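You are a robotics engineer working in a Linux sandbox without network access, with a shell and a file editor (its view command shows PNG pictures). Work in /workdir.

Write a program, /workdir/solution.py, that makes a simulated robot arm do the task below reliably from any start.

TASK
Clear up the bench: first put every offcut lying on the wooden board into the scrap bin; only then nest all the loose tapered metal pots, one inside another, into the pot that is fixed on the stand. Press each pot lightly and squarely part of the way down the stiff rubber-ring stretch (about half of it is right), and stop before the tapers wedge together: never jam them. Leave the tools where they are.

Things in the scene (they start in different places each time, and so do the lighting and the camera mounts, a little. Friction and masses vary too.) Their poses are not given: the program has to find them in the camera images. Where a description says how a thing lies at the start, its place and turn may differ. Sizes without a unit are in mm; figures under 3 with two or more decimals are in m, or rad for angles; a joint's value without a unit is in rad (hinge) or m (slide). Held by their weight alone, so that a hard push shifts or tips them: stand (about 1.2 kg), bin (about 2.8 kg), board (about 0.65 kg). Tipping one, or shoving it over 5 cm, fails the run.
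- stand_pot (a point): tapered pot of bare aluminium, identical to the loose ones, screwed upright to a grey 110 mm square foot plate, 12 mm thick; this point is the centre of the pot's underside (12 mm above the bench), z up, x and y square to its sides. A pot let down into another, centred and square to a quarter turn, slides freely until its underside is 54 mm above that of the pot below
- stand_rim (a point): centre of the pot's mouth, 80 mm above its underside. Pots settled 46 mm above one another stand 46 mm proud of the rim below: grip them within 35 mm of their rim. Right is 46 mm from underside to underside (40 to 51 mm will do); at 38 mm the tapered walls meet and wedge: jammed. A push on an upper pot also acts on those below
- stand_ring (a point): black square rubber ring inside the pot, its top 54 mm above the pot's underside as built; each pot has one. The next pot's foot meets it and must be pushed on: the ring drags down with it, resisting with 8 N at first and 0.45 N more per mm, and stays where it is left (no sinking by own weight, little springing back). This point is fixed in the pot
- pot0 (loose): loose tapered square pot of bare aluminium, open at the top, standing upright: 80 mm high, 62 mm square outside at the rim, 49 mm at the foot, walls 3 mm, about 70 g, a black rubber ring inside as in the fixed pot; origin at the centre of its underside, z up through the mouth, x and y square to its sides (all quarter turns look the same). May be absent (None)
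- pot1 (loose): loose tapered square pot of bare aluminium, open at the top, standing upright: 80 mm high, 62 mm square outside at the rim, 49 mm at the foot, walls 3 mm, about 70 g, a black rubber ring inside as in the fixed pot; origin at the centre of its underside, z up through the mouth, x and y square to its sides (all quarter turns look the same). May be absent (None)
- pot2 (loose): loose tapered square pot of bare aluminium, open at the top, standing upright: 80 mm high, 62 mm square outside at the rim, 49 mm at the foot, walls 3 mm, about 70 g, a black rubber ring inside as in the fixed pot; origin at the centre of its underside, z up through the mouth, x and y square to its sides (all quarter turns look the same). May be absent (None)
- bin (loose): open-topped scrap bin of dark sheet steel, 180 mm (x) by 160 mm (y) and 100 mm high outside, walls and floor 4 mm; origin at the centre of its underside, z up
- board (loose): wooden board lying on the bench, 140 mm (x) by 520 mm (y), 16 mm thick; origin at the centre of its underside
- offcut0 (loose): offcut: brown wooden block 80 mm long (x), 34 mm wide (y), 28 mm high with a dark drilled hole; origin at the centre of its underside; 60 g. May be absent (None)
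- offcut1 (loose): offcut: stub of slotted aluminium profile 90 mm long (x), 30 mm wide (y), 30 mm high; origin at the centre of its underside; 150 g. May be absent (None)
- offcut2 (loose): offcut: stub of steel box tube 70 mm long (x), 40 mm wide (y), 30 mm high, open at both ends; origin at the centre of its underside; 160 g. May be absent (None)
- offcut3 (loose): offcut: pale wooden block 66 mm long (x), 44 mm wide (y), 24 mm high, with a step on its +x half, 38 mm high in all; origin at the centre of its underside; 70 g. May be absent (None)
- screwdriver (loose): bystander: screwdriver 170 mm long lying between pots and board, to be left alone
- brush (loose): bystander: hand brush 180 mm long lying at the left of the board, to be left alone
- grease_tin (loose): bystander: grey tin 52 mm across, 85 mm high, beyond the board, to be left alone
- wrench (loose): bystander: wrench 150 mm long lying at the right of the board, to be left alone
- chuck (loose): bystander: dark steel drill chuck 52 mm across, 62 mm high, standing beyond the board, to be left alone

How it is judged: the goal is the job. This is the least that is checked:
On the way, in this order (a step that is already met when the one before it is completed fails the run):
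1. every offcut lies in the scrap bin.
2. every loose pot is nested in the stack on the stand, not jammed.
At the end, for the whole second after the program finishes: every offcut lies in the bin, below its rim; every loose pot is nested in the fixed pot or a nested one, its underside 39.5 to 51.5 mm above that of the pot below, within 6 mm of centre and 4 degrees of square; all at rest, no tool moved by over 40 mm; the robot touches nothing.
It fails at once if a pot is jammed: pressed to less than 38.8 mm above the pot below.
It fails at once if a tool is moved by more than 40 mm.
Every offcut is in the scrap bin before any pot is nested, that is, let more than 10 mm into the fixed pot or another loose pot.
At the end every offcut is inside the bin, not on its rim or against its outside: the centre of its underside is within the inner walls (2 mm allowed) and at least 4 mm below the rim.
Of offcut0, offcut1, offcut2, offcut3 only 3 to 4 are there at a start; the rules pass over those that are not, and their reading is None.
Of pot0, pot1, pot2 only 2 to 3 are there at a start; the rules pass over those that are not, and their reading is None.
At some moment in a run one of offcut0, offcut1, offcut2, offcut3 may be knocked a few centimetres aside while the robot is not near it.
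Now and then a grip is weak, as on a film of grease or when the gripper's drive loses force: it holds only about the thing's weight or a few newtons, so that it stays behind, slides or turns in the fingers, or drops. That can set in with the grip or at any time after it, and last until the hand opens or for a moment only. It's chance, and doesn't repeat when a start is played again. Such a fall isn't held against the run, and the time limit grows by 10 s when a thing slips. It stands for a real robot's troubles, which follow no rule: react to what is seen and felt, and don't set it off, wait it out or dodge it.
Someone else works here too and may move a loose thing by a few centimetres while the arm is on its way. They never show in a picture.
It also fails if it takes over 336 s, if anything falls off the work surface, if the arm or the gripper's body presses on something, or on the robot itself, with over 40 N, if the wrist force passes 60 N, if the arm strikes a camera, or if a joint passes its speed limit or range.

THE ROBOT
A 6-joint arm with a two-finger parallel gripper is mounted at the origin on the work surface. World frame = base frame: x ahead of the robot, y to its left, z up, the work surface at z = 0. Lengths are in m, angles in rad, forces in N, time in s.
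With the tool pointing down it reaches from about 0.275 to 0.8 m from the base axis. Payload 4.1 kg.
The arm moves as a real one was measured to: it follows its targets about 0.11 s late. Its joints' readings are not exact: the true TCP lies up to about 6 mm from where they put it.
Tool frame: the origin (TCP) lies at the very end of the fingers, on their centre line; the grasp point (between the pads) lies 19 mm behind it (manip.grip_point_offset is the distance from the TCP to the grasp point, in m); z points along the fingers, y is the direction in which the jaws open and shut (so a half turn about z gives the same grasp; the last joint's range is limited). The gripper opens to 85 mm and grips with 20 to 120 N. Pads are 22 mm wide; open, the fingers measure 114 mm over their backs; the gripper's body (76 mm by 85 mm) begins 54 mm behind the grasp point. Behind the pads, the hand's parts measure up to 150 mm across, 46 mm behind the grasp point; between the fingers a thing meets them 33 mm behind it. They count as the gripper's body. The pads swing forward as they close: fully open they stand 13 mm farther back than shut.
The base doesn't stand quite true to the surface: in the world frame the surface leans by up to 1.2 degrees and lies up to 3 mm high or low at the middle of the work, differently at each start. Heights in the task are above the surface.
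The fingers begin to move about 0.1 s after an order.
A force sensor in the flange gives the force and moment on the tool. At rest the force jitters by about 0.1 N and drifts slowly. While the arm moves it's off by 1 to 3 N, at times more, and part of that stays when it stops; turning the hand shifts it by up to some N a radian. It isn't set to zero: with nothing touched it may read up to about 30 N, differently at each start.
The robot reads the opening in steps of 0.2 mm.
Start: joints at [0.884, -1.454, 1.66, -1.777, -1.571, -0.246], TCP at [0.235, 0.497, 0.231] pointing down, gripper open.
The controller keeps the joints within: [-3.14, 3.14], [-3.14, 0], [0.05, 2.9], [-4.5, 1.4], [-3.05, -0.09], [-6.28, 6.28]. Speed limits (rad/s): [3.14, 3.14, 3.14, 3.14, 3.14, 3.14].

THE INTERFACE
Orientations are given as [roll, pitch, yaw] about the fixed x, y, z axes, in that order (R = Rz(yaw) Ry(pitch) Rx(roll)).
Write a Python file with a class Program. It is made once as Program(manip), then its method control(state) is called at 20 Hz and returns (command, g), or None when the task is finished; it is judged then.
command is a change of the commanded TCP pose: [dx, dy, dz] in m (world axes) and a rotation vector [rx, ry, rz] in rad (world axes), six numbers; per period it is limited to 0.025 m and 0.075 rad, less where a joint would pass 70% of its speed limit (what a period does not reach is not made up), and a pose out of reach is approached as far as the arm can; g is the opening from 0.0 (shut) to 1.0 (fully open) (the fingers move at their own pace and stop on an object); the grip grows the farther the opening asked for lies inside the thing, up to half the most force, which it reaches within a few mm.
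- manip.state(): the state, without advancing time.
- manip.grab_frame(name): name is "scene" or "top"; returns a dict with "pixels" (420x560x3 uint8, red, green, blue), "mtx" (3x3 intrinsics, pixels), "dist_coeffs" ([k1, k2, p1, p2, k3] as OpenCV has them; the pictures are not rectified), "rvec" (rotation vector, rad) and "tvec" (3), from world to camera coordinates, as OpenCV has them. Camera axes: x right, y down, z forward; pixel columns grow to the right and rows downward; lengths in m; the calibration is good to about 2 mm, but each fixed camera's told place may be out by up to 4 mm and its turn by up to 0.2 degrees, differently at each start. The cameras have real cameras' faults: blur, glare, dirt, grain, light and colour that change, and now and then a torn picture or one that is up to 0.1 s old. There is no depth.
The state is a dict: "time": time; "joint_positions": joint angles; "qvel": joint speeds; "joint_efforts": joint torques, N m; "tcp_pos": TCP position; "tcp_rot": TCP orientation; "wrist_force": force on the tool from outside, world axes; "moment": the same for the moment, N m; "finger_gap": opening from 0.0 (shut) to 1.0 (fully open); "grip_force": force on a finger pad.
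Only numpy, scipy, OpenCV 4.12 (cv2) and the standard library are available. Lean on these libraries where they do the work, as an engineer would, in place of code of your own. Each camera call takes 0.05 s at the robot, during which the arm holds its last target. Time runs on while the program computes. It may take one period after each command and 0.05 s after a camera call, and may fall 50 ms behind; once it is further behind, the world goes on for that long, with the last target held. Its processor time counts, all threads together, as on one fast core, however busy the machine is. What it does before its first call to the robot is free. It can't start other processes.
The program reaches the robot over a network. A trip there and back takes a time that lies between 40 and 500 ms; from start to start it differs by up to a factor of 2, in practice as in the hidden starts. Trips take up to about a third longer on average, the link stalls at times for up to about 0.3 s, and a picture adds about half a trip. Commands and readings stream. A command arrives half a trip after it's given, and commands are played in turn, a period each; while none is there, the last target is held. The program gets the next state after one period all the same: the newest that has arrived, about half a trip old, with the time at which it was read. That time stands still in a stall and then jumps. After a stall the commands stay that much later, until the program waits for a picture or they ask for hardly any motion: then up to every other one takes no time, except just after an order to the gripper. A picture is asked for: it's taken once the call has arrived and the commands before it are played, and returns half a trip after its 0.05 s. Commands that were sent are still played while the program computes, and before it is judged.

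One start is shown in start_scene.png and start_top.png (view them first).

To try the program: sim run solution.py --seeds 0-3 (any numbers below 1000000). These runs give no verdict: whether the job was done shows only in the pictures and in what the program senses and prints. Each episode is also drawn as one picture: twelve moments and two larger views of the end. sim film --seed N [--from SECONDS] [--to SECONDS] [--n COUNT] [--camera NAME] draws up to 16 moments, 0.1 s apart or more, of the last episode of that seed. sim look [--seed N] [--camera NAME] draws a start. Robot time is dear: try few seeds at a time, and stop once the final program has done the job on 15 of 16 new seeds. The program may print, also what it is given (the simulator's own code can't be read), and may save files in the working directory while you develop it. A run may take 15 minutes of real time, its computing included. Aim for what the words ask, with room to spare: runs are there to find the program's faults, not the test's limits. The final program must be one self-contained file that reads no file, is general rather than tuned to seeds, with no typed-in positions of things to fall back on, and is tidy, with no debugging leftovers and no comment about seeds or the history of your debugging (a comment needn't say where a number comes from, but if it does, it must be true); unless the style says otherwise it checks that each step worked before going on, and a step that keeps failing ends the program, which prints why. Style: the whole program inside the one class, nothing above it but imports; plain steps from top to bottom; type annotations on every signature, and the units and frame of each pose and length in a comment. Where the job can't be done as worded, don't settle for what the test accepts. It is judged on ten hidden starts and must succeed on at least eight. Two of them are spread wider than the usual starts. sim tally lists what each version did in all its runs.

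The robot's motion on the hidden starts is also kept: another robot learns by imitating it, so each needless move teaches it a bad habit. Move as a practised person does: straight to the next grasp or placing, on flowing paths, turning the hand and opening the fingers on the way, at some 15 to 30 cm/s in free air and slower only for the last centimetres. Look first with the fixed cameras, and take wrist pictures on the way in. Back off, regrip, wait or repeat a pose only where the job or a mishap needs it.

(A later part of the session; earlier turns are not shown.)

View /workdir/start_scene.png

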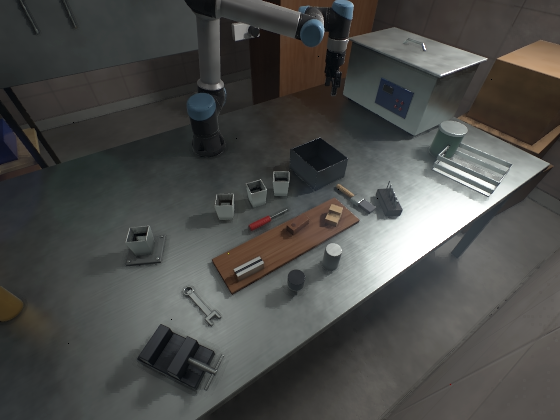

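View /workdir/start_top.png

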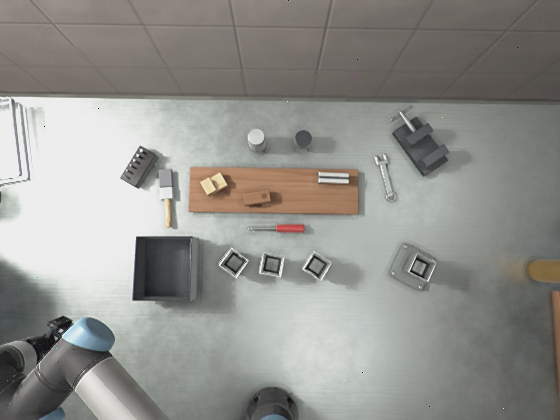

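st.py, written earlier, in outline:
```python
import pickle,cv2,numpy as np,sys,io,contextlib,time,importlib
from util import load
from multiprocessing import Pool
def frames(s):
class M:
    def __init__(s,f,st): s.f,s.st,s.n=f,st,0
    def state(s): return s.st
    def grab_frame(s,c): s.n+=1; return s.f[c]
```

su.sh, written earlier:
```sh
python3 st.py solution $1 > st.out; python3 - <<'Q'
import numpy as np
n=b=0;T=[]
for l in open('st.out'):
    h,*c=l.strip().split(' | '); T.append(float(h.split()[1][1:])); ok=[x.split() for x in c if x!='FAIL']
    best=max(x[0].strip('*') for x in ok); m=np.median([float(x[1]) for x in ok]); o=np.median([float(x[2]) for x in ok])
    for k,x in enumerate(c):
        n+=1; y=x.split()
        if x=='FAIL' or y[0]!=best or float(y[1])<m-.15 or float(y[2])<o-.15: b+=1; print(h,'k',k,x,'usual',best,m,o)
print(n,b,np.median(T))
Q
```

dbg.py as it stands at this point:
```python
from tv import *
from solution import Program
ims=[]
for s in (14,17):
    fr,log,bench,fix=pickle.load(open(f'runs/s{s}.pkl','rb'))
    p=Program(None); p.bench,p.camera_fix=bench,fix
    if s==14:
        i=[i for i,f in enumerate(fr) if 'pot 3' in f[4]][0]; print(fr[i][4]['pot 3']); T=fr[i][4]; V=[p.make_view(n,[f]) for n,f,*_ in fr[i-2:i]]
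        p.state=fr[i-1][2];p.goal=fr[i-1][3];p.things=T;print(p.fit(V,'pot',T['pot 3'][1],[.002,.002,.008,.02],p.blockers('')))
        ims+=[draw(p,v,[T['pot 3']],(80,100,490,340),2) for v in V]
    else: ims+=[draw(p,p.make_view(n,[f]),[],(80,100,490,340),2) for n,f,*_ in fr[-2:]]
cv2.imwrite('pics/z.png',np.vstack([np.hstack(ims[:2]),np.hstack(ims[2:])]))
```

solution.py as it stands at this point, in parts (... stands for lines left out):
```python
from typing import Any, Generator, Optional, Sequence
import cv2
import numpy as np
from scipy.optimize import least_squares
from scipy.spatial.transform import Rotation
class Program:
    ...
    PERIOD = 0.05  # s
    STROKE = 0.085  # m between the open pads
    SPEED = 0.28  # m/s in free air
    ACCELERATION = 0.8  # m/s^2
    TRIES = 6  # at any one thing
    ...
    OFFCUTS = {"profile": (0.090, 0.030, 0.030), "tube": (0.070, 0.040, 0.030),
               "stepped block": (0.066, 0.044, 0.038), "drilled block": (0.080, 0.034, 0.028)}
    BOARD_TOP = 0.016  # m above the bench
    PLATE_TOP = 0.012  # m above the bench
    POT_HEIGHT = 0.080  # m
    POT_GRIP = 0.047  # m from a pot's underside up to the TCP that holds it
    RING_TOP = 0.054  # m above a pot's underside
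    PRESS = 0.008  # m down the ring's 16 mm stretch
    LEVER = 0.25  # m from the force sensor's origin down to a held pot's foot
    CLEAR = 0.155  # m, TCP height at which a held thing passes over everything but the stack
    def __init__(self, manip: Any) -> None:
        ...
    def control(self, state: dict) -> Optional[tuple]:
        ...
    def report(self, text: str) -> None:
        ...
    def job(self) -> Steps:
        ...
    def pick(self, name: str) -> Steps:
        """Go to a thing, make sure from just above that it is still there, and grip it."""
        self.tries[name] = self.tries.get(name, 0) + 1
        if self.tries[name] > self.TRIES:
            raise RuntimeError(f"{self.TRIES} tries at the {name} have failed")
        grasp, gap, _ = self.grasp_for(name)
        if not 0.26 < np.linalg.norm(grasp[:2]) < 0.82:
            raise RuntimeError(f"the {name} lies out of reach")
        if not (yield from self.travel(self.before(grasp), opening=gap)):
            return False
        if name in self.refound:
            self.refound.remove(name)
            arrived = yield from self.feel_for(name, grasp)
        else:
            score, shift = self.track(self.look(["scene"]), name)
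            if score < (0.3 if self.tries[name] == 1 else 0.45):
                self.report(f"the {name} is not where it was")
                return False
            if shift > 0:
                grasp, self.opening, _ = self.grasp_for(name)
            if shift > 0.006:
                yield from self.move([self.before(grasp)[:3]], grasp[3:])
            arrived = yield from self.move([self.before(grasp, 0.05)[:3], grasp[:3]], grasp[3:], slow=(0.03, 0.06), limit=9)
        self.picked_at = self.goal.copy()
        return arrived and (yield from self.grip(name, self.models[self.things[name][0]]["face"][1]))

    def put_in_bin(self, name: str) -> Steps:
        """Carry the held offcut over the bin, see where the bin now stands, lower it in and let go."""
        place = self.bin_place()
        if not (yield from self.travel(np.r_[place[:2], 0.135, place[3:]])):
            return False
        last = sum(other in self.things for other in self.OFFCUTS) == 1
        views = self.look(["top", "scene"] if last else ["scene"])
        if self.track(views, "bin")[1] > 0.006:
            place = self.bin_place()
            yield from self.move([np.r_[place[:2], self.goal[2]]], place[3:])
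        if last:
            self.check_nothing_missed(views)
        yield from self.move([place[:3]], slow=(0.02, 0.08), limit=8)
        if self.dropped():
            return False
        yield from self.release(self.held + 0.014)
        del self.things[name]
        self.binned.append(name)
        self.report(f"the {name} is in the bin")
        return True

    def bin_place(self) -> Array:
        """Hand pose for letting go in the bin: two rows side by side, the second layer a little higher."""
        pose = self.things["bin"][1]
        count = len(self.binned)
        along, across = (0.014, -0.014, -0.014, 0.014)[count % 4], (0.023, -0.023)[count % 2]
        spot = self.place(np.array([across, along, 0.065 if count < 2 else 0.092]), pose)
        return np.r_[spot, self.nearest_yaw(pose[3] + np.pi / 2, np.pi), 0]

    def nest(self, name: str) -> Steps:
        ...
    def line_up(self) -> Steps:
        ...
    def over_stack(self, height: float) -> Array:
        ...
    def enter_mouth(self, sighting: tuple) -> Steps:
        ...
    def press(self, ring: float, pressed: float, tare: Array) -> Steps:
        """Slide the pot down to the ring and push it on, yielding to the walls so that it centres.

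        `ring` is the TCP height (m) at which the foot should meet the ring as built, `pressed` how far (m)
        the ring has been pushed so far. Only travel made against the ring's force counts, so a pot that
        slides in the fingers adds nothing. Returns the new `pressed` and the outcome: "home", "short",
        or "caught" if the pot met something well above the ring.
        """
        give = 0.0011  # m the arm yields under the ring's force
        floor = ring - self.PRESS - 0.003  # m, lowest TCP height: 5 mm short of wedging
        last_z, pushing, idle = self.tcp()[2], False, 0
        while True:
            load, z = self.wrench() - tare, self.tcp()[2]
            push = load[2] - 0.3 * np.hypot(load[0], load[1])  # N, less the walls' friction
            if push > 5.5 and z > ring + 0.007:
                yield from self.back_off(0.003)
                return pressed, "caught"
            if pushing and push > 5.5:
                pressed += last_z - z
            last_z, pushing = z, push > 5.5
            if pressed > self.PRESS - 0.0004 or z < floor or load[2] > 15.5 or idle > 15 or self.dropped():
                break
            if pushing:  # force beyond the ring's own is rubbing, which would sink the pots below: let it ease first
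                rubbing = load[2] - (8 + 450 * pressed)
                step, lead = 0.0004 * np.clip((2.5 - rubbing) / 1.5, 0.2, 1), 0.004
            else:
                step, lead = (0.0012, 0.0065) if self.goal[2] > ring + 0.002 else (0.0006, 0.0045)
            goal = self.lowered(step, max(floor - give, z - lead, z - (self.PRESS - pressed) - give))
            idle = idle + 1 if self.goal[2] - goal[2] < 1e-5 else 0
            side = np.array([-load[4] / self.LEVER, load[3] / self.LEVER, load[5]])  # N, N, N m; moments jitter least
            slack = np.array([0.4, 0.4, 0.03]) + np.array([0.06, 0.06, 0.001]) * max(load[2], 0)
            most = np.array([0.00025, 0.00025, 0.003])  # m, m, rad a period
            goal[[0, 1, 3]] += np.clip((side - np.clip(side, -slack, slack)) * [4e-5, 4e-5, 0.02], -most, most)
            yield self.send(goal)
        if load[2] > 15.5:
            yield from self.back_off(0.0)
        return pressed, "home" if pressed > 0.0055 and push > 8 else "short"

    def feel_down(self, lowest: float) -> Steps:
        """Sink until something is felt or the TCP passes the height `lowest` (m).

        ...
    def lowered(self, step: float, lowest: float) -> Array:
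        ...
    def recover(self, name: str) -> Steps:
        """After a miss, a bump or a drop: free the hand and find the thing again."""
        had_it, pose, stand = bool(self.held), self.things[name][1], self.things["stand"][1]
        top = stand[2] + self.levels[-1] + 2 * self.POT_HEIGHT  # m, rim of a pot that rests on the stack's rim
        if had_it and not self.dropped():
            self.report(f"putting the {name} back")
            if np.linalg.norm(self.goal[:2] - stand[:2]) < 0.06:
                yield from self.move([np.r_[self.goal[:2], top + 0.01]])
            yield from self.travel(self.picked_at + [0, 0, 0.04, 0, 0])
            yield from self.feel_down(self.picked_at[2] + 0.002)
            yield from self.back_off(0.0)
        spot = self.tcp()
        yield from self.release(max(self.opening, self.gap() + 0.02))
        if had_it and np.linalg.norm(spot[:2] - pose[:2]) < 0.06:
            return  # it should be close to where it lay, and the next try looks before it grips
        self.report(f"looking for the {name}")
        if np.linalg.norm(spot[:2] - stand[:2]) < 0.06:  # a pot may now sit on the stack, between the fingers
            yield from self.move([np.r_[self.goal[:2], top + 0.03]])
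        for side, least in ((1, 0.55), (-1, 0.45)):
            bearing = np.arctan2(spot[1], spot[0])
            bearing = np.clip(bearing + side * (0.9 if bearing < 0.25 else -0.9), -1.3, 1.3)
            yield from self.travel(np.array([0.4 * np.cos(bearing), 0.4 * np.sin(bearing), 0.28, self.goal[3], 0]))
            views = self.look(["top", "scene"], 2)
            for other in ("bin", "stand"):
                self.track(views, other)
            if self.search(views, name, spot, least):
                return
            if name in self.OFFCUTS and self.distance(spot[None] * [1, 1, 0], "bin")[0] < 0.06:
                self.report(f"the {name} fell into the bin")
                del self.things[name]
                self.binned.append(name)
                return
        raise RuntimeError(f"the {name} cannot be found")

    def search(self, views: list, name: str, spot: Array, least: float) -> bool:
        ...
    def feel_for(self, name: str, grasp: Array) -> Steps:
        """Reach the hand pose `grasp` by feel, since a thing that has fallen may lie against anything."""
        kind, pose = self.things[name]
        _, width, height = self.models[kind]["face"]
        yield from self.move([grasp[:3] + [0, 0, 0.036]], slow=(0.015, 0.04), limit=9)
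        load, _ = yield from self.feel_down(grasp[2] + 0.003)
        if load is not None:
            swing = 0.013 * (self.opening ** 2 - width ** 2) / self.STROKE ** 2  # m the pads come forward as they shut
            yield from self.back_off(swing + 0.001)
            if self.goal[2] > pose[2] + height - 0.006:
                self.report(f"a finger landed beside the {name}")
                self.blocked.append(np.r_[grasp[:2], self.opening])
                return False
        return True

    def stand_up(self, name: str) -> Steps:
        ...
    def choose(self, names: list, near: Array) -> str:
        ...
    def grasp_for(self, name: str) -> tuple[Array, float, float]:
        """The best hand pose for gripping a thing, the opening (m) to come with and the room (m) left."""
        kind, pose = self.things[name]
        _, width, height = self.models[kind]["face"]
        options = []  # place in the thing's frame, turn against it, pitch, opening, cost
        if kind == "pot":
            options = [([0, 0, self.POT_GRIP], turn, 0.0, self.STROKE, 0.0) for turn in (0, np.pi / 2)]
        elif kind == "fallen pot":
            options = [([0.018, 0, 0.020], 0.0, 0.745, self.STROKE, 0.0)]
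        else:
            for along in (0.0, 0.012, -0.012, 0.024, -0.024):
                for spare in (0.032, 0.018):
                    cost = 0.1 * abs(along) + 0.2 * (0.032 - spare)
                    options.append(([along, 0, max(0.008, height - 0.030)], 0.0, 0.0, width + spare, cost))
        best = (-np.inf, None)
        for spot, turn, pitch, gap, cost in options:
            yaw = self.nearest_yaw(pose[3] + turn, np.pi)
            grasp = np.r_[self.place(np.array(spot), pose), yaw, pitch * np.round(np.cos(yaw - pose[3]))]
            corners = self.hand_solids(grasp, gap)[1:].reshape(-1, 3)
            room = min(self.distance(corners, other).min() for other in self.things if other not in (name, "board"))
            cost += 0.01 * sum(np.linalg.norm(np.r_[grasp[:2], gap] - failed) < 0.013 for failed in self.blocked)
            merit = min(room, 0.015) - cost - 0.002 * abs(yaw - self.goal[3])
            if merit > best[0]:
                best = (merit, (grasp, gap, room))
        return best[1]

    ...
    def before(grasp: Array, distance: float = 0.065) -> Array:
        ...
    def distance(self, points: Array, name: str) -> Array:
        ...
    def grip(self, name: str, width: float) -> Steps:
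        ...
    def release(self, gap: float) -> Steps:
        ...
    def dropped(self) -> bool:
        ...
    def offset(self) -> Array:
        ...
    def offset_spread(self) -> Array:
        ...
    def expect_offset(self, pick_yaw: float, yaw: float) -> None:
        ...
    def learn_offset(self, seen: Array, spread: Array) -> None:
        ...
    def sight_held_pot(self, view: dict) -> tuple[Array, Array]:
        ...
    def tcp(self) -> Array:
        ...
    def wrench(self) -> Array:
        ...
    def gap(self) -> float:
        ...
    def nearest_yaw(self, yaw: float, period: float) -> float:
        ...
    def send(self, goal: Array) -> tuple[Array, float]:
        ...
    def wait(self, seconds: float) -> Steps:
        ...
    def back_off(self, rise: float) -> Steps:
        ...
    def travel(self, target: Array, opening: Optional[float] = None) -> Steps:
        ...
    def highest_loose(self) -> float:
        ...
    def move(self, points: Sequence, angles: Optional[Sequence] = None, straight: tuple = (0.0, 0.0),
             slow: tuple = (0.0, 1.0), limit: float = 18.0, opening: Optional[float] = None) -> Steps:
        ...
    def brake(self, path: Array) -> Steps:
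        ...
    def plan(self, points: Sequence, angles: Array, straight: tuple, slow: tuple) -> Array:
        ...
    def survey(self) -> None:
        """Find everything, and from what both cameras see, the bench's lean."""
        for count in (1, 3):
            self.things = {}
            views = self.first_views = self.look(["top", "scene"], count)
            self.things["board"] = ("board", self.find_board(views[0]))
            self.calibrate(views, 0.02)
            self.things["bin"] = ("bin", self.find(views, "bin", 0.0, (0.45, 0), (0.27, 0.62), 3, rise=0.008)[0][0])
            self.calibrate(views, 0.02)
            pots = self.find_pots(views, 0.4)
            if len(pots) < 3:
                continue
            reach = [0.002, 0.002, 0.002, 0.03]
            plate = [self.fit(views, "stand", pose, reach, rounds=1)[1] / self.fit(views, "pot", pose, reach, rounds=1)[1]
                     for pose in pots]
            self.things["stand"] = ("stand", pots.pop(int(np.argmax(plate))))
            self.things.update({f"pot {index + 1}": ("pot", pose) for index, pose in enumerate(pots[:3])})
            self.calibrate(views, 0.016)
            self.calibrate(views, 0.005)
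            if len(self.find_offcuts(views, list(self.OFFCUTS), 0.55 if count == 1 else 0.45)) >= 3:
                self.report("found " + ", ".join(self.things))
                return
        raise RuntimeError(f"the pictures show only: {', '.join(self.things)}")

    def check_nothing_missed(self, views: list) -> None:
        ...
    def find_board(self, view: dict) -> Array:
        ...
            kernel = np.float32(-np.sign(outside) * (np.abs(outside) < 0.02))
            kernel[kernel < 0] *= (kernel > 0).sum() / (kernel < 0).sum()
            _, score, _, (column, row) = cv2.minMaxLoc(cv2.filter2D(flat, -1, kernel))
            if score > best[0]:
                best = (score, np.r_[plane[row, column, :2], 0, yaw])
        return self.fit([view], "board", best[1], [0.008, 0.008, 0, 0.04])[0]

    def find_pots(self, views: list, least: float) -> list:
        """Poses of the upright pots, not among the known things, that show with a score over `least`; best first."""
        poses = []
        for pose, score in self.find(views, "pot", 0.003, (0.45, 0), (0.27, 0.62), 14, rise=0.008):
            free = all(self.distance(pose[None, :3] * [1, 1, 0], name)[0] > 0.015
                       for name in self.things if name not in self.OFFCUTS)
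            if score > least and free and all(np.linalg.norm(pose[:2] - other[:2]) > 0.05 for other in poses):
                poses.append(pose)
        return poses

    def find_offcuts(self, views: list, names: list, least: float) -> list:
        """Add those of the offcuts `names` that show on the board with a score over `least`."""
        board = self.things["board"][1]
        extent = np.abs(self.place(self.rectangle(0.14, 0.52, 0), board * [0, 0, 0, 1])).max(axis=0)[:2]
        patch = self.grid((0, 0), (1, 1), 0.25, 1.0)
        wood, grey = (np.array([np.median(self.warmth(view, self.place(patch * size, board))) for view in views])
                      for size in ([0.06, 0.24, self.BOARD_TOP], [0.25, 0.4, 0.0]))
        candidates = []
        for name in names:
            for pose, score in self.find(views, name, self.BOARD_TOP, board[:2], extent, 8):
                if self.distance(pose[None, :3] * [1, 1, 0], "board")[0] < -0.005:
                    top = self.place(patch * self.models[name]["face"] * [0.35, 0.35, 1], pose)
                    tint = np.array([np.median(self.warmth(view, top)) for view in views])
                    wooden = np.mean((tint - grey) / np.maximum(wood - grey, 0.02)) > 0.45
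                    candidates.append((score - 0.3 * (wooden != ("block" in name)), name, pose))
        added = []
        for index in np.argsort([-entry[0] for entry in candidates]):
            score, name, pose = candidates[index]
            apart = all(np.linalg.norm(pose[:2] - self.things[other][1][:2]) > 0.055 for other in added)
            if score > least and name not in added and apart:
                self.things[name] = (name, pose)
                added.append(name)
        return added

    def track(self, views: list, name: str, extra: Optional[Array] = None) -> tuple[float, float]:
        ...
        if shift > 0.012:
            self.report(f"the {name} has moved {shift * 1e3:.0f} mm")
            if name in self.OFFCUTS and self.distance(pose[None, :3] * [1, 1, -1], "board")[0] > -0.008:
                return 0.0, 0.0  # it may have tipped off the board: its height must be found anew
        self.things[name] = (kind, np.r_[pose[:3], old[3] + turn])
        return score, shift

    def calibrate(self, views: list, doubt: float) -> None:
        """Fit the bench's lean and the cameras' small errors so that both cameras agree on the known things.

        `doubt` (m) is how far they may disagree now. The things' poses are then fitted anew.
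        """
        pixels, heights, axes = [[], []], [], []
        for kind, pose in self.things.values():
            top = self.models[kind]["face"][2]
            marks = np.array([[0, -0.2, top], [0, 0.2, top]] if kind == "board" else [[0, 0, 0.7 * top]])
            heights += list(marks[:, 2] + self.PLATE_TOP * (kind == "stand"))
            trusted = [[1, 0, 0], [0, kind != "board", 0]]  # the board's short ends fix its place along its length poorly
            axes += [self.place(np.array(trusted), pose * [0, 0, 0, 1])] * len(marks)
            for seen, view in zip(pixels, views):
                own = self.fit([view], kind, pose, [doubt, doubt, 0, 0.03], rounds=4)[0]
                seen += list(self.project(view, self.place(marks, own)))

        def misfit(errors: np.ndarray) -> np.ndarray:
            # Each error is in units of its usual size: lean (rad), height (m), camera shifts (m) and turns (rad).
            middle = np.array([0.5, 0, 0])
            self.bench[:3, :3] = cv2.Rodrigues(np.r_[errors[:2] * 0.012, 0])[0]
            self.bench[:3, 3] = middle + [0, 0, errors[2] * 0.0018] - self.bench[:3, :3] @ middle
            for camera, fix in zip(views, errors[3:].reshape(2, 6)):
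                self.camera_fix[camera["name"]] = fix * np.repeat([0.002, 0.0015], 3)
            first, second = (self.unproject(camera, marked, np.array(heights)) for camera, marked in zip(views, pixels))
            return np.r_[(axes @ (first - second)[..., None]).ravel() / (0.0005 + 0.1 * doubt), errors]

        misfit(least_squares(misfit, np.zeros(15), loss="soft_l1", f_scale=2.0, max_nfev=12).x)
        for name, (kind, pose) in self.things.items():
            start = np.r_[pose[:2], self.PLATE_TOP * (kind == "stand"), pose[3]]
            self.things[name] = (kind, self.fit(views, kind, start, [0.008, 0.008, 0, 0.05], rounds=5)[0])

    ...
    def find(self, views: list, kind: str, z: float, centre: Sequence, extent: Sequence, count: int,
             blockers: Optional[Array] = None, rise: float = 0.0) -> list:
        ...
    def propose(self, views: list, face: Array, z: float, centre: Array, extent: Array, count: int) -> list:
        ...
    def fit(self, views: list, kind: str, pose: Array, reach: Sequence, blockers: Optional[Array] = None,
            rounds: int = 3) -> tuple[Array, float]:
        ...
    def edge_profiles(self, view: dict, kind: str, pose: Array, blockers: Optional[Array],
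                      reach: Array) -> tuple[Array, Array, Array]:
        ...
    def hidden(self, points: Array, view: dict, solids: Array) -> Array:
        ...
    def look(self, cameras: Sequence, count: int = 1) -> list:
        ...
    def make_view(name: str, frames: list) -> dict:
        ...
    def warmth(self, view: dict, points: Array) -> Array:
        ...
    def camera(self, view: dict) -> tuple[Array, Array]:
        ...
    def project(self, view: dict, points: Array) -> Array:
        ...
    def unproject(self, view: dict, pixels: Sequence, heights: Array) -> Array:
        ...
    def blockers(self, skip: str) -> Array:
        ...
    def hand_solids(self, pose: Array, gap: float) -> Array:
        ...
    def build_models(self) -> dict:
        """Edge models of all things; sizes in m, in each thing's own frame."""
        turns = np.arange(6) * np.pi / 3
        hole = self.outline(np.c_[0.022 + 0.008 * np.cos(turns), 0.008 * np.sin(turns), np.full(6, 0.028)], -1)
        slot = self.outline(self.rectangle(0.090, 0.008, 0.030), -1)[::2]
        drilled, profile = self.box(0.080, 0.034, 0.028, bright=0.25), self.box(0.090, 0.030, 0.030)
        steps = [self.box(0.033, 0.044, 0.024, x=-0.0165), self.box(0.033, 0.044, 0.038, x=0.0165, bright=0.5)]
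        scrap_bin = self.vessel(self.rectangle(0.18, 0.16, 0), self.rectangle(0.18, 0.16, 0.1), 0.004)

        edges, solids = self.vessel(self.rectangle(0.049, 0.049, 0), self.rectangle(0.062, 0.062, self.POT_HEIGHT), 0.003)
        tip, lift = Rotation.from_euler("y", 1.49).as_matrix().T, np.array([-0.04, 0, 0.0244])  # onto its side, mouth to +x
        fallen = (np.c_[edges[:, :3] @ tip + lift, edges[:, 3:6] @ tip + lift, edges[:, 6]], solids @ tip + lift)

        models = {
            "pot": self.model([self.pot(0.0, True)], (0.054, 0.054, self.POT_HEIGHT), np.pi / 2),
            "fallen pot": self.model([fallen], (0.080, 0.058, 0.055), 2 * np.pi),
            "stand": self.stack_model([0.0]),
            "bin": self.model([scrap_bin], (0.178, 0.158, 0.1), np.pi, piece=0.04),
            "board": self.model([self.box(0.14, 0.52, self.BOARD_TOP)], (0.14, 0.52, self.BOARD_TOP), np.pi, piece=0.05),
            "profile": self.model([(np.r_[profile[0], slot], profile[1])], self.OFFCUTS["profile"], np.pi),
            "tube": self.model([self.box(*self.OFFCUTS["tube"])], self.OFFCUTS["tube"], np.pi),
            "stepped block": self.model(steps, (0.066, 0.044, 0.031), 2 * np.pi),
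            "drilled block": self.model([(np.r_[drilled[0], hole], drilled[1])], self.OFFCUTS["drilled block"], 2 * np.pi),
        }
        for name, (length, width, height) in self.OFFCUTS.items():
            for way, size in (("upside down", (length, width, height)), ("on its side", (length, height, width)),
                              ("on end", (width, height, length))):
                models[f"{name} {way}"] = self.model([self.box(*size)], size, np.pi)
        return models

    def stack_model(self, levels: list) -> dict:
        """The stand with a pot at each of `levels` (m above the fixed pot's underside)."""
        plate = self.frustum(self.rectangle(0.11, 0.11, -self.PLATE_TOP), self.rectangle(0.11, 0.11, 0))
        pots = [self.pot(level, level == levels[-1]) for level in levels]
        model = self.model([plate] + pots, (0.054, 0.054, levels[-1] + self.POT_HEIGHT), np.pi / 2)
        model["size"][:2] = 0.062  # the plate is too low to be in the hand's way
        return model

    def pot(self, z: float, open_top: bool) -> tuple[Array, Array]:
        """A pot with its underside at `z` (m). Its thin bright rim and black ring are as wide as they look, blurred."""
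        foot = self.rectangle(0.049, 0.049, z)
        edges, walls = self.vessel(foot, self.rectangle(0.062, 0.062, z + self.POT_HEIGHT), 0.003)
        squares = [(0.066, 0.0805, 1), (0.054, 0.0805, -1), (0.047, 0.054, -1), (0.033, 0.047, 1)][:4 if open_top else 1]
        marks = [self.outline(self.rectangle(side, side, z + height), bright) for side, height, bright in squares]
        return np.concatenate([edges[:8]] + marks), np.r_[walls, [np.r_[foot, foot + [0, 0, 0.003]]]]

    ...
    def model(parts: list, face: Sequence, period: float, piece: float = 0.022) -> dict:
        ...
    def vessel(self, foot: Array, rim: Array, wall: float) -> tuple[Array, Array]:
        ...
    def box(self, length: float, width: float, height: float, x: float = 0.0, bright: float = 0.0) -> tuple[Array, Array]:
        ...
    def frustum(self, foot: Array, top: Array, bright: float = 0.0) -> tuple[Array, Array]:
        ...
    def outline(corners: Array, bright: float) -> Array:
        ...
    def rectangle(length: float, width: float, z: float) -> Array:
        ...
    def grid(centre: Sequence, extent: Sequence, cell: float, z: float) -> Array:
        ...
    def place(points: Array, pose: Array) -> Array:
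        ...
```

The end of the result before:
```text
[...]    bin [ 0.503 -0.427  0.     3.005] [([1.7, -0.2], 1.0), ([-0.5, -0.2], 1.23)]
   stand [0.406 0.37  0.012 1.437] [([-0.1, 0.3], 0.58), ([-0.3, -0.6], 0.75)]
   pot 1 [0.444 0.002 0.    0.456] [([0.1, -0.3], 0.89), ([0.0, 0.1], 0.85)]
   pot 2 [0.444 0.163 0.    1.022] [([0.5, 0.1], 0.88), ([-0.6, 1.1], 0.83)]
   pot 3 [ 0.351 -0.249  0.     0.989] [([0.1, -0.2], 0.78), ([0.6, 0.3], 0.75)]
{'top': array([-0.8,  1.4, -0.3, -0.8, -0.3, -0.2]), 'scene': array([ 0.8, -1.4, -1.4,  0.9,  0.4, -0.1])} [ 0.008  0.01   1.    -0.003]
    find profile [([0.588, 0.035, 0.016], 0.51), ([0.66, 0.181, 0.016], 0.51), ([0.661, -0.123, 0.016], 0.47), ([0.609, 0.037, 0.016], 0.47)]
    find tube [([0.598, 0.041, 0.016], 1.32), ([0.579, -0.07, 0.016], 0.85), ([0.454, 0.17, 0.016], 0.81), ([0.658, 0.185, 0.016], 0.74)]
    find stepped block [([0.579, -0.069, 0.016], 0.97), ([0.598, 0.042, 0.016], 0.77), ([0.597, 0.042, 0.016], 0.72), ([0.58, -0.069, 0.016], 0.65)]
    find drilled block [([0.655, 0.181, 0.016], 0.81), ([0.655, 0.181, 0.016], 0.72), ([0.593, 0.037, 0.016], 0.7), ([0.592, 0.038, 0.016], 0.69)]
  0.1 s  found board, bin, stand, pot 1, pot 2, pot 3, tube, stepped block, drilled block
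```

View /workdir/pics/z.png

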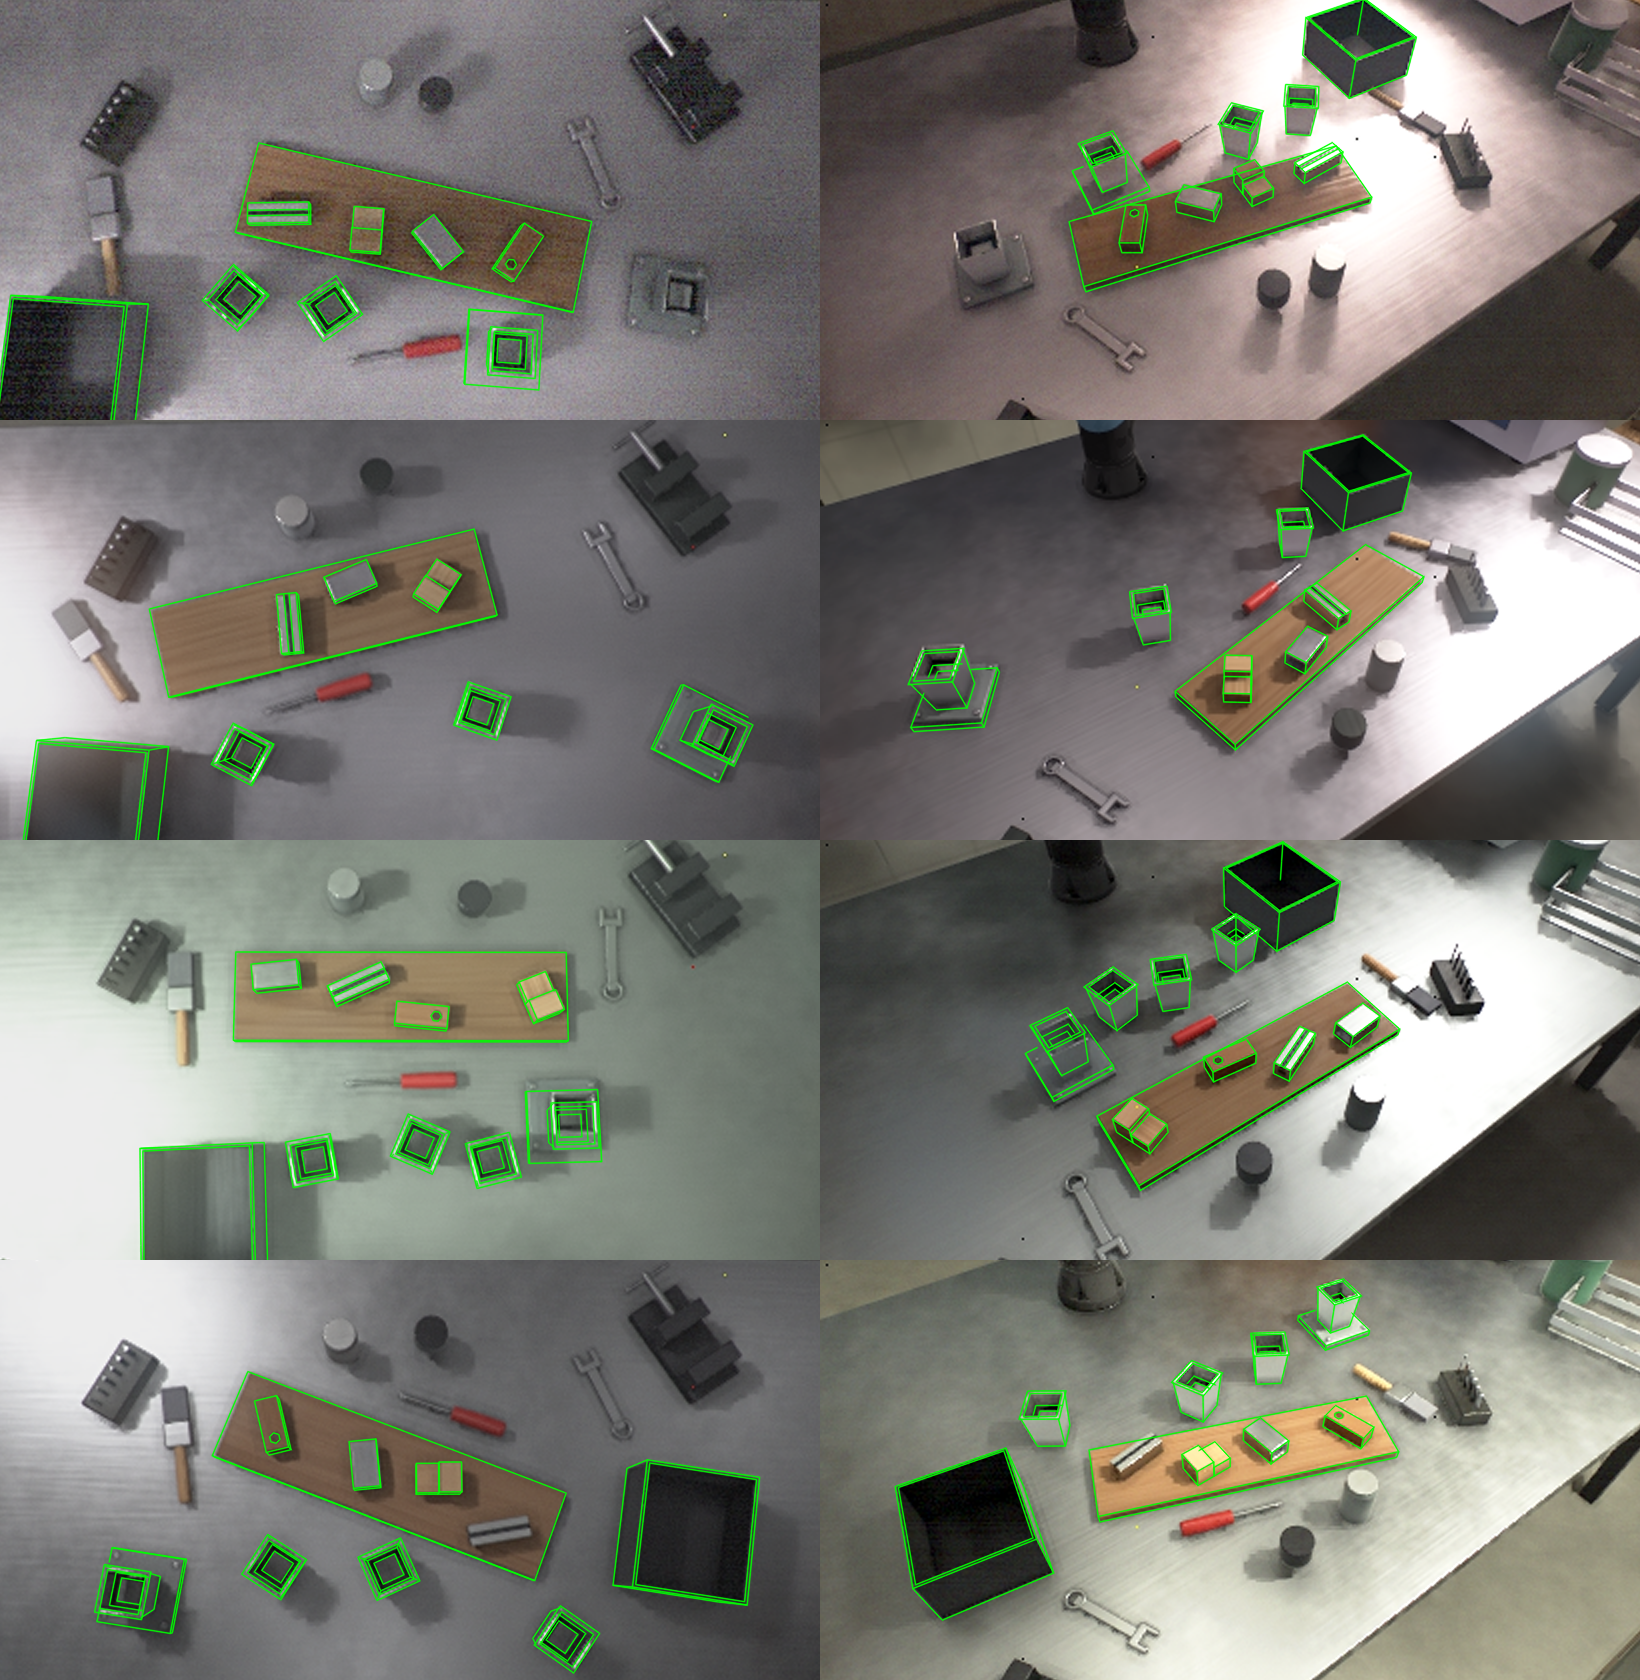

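```bash
cd /workdir && export OMP_NUM_THREADS=1 OPENBLAS_NUM_THREADS=1; python3 - <<'P'
s=open('solution.py').read()
def rep(a,b):
    global s
    assert s.count(a)==1,a
    s=s.replace(a,b)
a=s.index("            pots = self.find_pots(views, 0.4)\n"); b=s.index("            self.calibrate(views, 0.016)")
s=s[:a]+'''            self.things["stand"] = ("stand", self.find_stand(views))
            pots = self.find_pots(views, 0.4)
            if len(pots) < 2:
                continue
            self.things.update({f"pot {index + 1}": ("pot", pose) for index, pose in enumerate(pots[:3])})
'''+s[b:]
rep('''    def find_pots(self''','''    def find_stand(self, views: list) -> Array:
        """The pose of the one pot that shows a foot plate under it."""
        best = (-np.inf, None)
        for pose, _ in self.find(views, "stand", self.PLATE_TOP, (0.45, 0), (0.27, 0.62), 14, rise=0.005)[:7]:
            pose, score = self.fit(views, "stand", pose, [0.014, 0.014, 0.005, 0.08])
            score += self.fit(views, "plate", pose, [0.002, 0.002, 0.002, 0.02], rounds=1)[1]
            DBG.append((round(score,2),pose[:2].round(2).tolist()))
            if score > best[0] and self.distance(pose[None, :3], "bin")[0] > 0.02:
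                best = (score, pose)
        return best[1]

    def find_pots(self''')
rep('''            "stand": self.stack_model([0.0]),
''','''            "stand": self.stack_model([0.0]),
            "plate": self.model([self.plate(), (np.zeros((0, 7)), solids)], (0.11, 0.11, 0.0), np.pi / 2),
''')
rep('''        plate = self.frustum(self.rectangle(0.11, 0.11, -self.PLATE_TOP), self.rectangle(0.11, 0.11, 0))
''','')
rep("self.model([plate] + pots","self.model([self.plate()] + pots")
rep('''    def pot(self, z''','''    def plate(self) -> tuple[Array, Array]:
        return self.frustum(self.rectangle(0.11, 0.11, -self.PLATE_TOP), self.rectangle(0.11, 0.11, 0))

    def pot(self, z''')
rep("board[:2], extent, 8)","board[:2], extent, 14)")
open('dbg.py','w').write(s+'\nDBG=[]\n')
s=s.replace("            DBG.append((round(score,2),pose[:2].round(2).tolist()))\n","")
open('solution.py','w').write(s)
P
python3 - <<'P'
import sys; sys.argv=['','dbg','1']
import st,dbg,numpy as np
for s in list(range(24))+[s for s in range(100,114) if s!=111]:
    dbg.DBG.clear(); st.one(s); o=[]
    for c,p in sorted(dbg.DBG,reverse=True):
        if all(np.hypot(*np.subtract(p,q))>.04 for _,q in o): o.append((c,p))
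    print(s,o[:3])
P
bash su.sh 12
```

```text
0 [(1.32, [0.46, -0.48]), (0.78, [0.43, -0.02]), (0.7, [0.53, 0.24])]
1 [(1.63, [0.4, -0.37]), (0.6, [0.44, -0.1]), (0.57, [0.43, 0.16])]
2 [(1.49, [0.43, 0.48]), (0.78, [0.47, -0.07]), (0.73, [0.44, -0.24])]
3 [(1.19, [0.33, 0.29]), (0.64, [0.33, -0.24]), (0.57, [0.4, 0.18])]
4 [(1.64, [0.42, -0.47]), (0.83, [0.6, 0.31]), (0.75, [0.42, 0.22])]
5 [(1.32, [0.44, -0.37]), (0.88, [0.62, 0.28]), (0.67, [0.61, 0.22])]
6 [(1.04, [0.47, -0.41]), (0.66, [0.39, -0.17]), (0.61, [0.31, 0.56])]
7 [(1.74, [0.49, 0.48]), (0.79, [0.56, 0.3]), (0.73, [0.41, 0.22])]
8 [(1.35, [0.55, -0.38]), (0.76, [0.37, 0.23]), (0.75, [0.49, 0.02])]
9 [(1.33, [0.5, 0.41]), (0.69, [0.47, 0.02]), (0.67, [0.52, 0.23])]
10 [(1.5, [0.57, -0.39]), (0.95, [0.7, 0.19]), (0.82, [0.42, 0.02])]
11 [(1.52, [0.38, -0.24]), (0.67, [0.41, -0.07]), (0.64, [0.49, 0.02])]
12 [(1.53, [0.44, 0.3]), (1.02, [0.65, 0.2]), (0.6, [0.51, -0.11])]
13 [(1.2, [0.39, 0.45]), (0.62, [0.44, 0.0]), (0.62, [0.43, 0.21])]
14 [(1.16, [0.35, 0.36]), (0.85, [0.68, 0.22]), (0.59, [0.41, -0.12])]
15 [(1.44, [0.36, -0.37]), (0.71, [0.45, -0.05]), (0.67, [0.63, 0.15])]
16 [(1.27, [0.37, 0.31]), (0.68, [0.52, -0.0]), (0.61, [0.48, 0.16])]
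17 [(1.66, [0.48, -0.36]), (0.85, [0.42, -0.09]), (0.79, [0.51, 0.4])]
18 [(1.46, [0.41, 0.46]), (0.52, [0.56, -0.36]), (0.48, [0.4, -0.14])]
19 [(1.54, [0.34, 0.36]), (0.79, [0.44, 0.11]), (0.71, [0.51, 0.02])]
20 [(1.68, [0.42, 0.4]), (0.62, [0.43, -0.15]), (0.61, [0.65, 0.19])]
21 [(1.41, [0.51, 0.25]), (0.65, [0.5, 0.1]), (0.57, [0.42, -0.21])]
22 [(1.61, [0.43, -0.33]), (0.69, [0.42, 0.55]), (0.68, [0.39, 0.2])]
23 [(1.36, [0.44, -0.31]), (0.84, [0.44, -0.02]), (0.74, [0.47, -0.13])]
100 [(1.17, [0.39, -0.45]), (0.65, [0.51, 0.01]), (0.58, [0.53, -0.2])]
101 [(1.52, [0.32, -0.38]), (0.89, [0.38, 0.51]), (0.66, [0.43, 0.02])]
102 [(1.56, [0.34, -0.36]), (1.34, [0.41, 0.4]), (0.62, [0.48, 0.05])]
103 [(1.63, [0.47, 0.25]), (0.63, [0.45, 0.04]), (0.63, [0.37, -0.22])]
104 [(1.64, [0.32, 0.3]), (1.16, [0.68, -0.2]), (0.9, [0.46, 0.0])]
105 [(1.34, [0.46, -0.24]), (1.05, [0.29, 0.35]), (0.68, [0.43, -0.02])]
106 [(1.25, [0.4, 0.37]), (0.76, [0.44, 0.0]), (0.64, [0.35, -0.25])]
107 [(1.41, [0.41, -0.39]), (0.99, [0.37, 0.33]), (0.59, [0.67, -0.27])]
108 [(1.59, [0.4, -0.44]), (0.71, [0.43, -0.09]), (0.62, [0.72, 0.39])]
109 [(1.65, [0.37, 0.42]), (0.55, [0.53, 0.12]), (0.54, [0.46, -0.1])]
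110 [(1.54, [0.51, -0.46]), (0.87, [0.53, 0.11]), (0.65, [0.55, 0.38])]
112 [(1.33, [0.3, -0.3]), (0.84, [0.36, 0.48]), (0.67, [0.43, -0.01])]
113 [(1.57, [0.36, -0.43]), (0.86, [0.69, -0.12]), (0.72, [0.48, 0.14])]
444 0 1.57
```

```bash
cd /workdir && export OMP_NUM_THREADS=1 OPENBLAS_NUM_THREADS=1; python3 - <<'P'
s=open('solution.py').read()
def rep(a,b):
    global s
    assert s.count(a)==1,a
    s=s.replace(a,b)
rep('''            if score > best[0] and self.distance(pose[None, :3], "bin")[0] > 0.02:
                best = (score, pose)
''','''            score -= any(self.distance(pose[None, :3] * [1, 1, 0], name)[0] < 0.02 for name in self.things)
            if score > best[0]:
                best = (score, pose)
''')
a=s.index("        if name in self.refound:\n"); b=s.index("        self.picked_at = self.goal.copy()")
s=s[:a]+'''        by_feel = name in self.refound
        self.refound.discard(name)
        if not by_feel:
            views = self.look(["scene"])
            score, shift = self.track(views, name)
            if score < (0.3 if self.tries[name] == 1 else 0.45):
                self.report(f"the {name} is not where it was")
                return False
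            shift = max(shift, self.track_other_offcuts(views, name))
            grasp, self.opening, room = self.grasp_for(name)
            by_feel = room < (0.03 if shift > 0.012 else 0.005)  # a thing that has moved may have pushed another
            if np.linalg.norm((self.before(grasp) - self.goal) * [1, 1, 1, 0.03, 0]) > 0.006:
                yield from self.move([self.before(grasp)[:3]], grasp[3:])
        if by_feel:
            arrived = yield from self.feel_for(name, grasp)
        else:
            arrived = yield from self.move([self.before(grasp, 0.05)[:3], grasp[:3]], grasp[3:], slow=(0.03, 0.06), limit=9)
'''+s[b:]
rep('''        place = self.bin_place()
        if not''','''        place = self.bin_place(name)
        if not''')
rep('''            place = self.bin_place()
''','''            place = self.bin_place(name)
''')
rep('''        if last:
            self.check''','''        self.track_other_offcuts(views, name)
        if last:
            self.check''')
a=s.index("    def bin_place"); b=s.index("    def nest(")
s=s[:a]+'''    def bin_place(self, name: str) -> Array:
        """Hand pose for letting an offcut go in the bin: two rows side by side, the second layer a little higher."""
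        pose = self.things["bin"][1]
        yaw = self.nearest_yaw(pose[3] + np.pi / 2, np.pi)
        count = len(self.binned)
        along, across = (0.014, -0.014, -0.014, 0.014)[count % 4], (0.023, -0.023)[count % 2]
        turn = np.array([0, 0, 0, yaw - self.picked_at[3] - pose[3]])
        aside = self.place(self.things[name][1][:3] - self.picked_at[:3], turn)[1]  # m from the TCP to its middle, bin's y
        spot = np.array([across, np.clip(along - aside, -0.025, 0.025), 0.065 if count < 2 else 0.092])
        return np.r_[self.place(spot, pose), yaw, 0]

'''+s[b:]
rep('''    def calibrate(self''','''    def track_other_offcuts(self, views: list, skip: str) -> float:
        """Follow all offcuts on the bench but `skip`; returns the largest change (m) of a pose."""
        return max((self.track(views, name)[1] for name in self.OFFCUTS if name in self.things and name != skip), default=0.0)

    def calibrate(self''')
rep('''        _, width, height = self.models[kind]["face"]
        options = []''','''        length, width, height = self.models[kind]["face"]
        options = []''')
rep('''            for along in (0.0, 0.012, -0.012, 0.024, -0.024):
''','''            for along in np.linspace(-1, 1, 7) * (length / 2 - 0.006):
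''')
rep('''            corners = self.hand_solids(grasp, gap)[1:].reshape(-1, 3)
            room = min(self.distance(corners, other)''','''            corners = self.hand_solids(grasp, gap)[1:]
            points = np.r_[corners, (corners + np.roll(corners, 1, axis=1)) / 2].reshape(-1, 3)
            room = min(self.distance(points, other)''')
rep('''        """Reach the hand pose `grasp` by feel, since a thing that has fallen may lie against anything."""''',
'''        """Reach the hand pose `grasp` by feel, where the thing may lie against something else."""''')
rep("grasp[:3] + [0, 0, 0.036]], slow","grasp[:3] + [0, 0, 0.036]], grasp[3:], slow")
rep('''            if push > 5.5 and z > ring + 0.007:
                yield from self.back_off(0.003)
                return pressed, "caught"
''','')
rep('''            if pressed > self.PRESS - 0.0004 or z < floor or load[2] > 15.5 or idle > 15 or self.dropped():
''','''            stuck = load[2] > 15.5 or idle > 15 or (pushing and z > ring + 0.016)
            if pressed > self.PRESS - 0.0004 or z < floor or stuck or self.dropped():
''')
rep('''        if load[2] > 15.5:
            yield from self.back_off(0.0)
        return pressed, "home" if pressed > 0.0055 and push > 8 else "short"
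''','''        if stuck:
            yield from self.back_off(0.0)
        if pressed > 0.0055 and push > 8:
            return pressed, "home"
        return pressed, "caught" if stuck and z > ring + 0.005 else "short"
''')
rep('''or "caught" if the pot met something well above the ring.''','''or "caught" if the pot is stuck well above the ring.''')
open('solution.py','w').write(s)
P
cat > tt.py <<'P'
import pickle,numpy as np,time,io,contextlib
from solution import Program
# replay every logged look: do neighbour tracks stay put, what do they cost, how much room is there
for s in [s for s in range(100,114) if s!=111]:
    fr=pickle.load(open(f'runs/s{s}.pkl','rb'))[0]
    class M:
        def state(_): return fr[0][2]
        def grab_frame(_,c): return [f for f in fr if f[0]==c][0][1]
    p=Program(M()); p.state=fr[0][2]; p.report=lambda t:None; p.survey()
    pr=[round(p.grasp_for(n)[2]*1e3) for n in p.things if n.startswith('pot')]; orr=[round(p.grasp_for(n)[2]*1e3) for n in p.OFFCUTS if n in p.things]
    out=[];T=[]
    for c,f,st,goal,th in fr[2:]:
        if c!='scene' or not th: continue
        for n in list(p.things):
            if n in p.OFFCUTS and n not in th and s!=110: del p.things[n]
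        p.state=st;p.goal=goal; v=[p.make_view(c,[f])]
        names=[n for n in p.OFFCUTS if n in p.things and n in th]
        if not names: break
        if st['grip_force']>5: last=near
        else: near=last=min(names,key=lambda n:np.linalg.norm(p.things[n][1][:2]-goal[:2]))
        for n in names:
            if n==last: continue
            t=time.process_time(); sc,sh=p.track(v,n); T.append(time.process_time()-t); out.append('%.2f'%sc+('(%d)'%(sh*1e3) if sh else ''))
    print(s,pr,orr,'%.3f'%np.mean(T),' '.join(out))
P
python3 tt.py
```

```text
100 [84, 98] [32, 39, 56] 0.031 0.97 1.09 0.86 1.02 0.92 1.06
101 [78, 76] [43, 18, 80] 0.040 1.03 1.03 1.33 1.11 1.04 1.10
102 [18, 49, 15] [15, 26, 83] 0.044 0.75 0.83 0.92 0.83 0.85 0.84
103 [33, 25, 32] [57, 34, 79] 0.041 1.00 0.91 1.11 0.89 0.81 0.89
104 [33, 42, 22] [34, 29, 20, 62] 0.037 1.07 0.80 0.99 1.33 0.89 1.03 1.30 1.03 1.32 1.03 0.98 1.04
105 [14, 27, 38] [20, 54, 65, 31] 0.043 1.01 0.87 1.04 1.21 1.01 1.04 0.98 1.00 1.01 1.05 0.82 0.99
106 [48, 55, 78] [31, 14, 25, 53] 0.037 1.12 0.96 0.87 1.04(2) 1.05 0.83 1.09 0.83 1.05 0.82 1.07 1.06
107 [45, 64] [99, 15, 33] 0.035 1.49 0.89 1.46 0.93 1.40 1.48
108 [85, 130] [157, 32, 64] 0.038 1.10 0.84 1.10 0.86 1.11 1.08 1.08 1.11
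109 [24, 57] [50, 21, 22] 0.032 0.92 1.19 1.03 1.18 1.03 1.05
110 [41, 34, 51] [18, 30, 22, 33] 0.034 0.98(3) 0.96 1.16 1.37 1.27 1.39
112 [65, 63] [34, 45, 18, 60] 0.038 1.01 1.12 0.95 1.09 1.18 1.15 1.06 0.88 1.18 1.12 1.07 1.20
113 [37, 78] [44, 68, 14] 0.043 1.10 1.13 1.12 1.07 0.94 1.03
```

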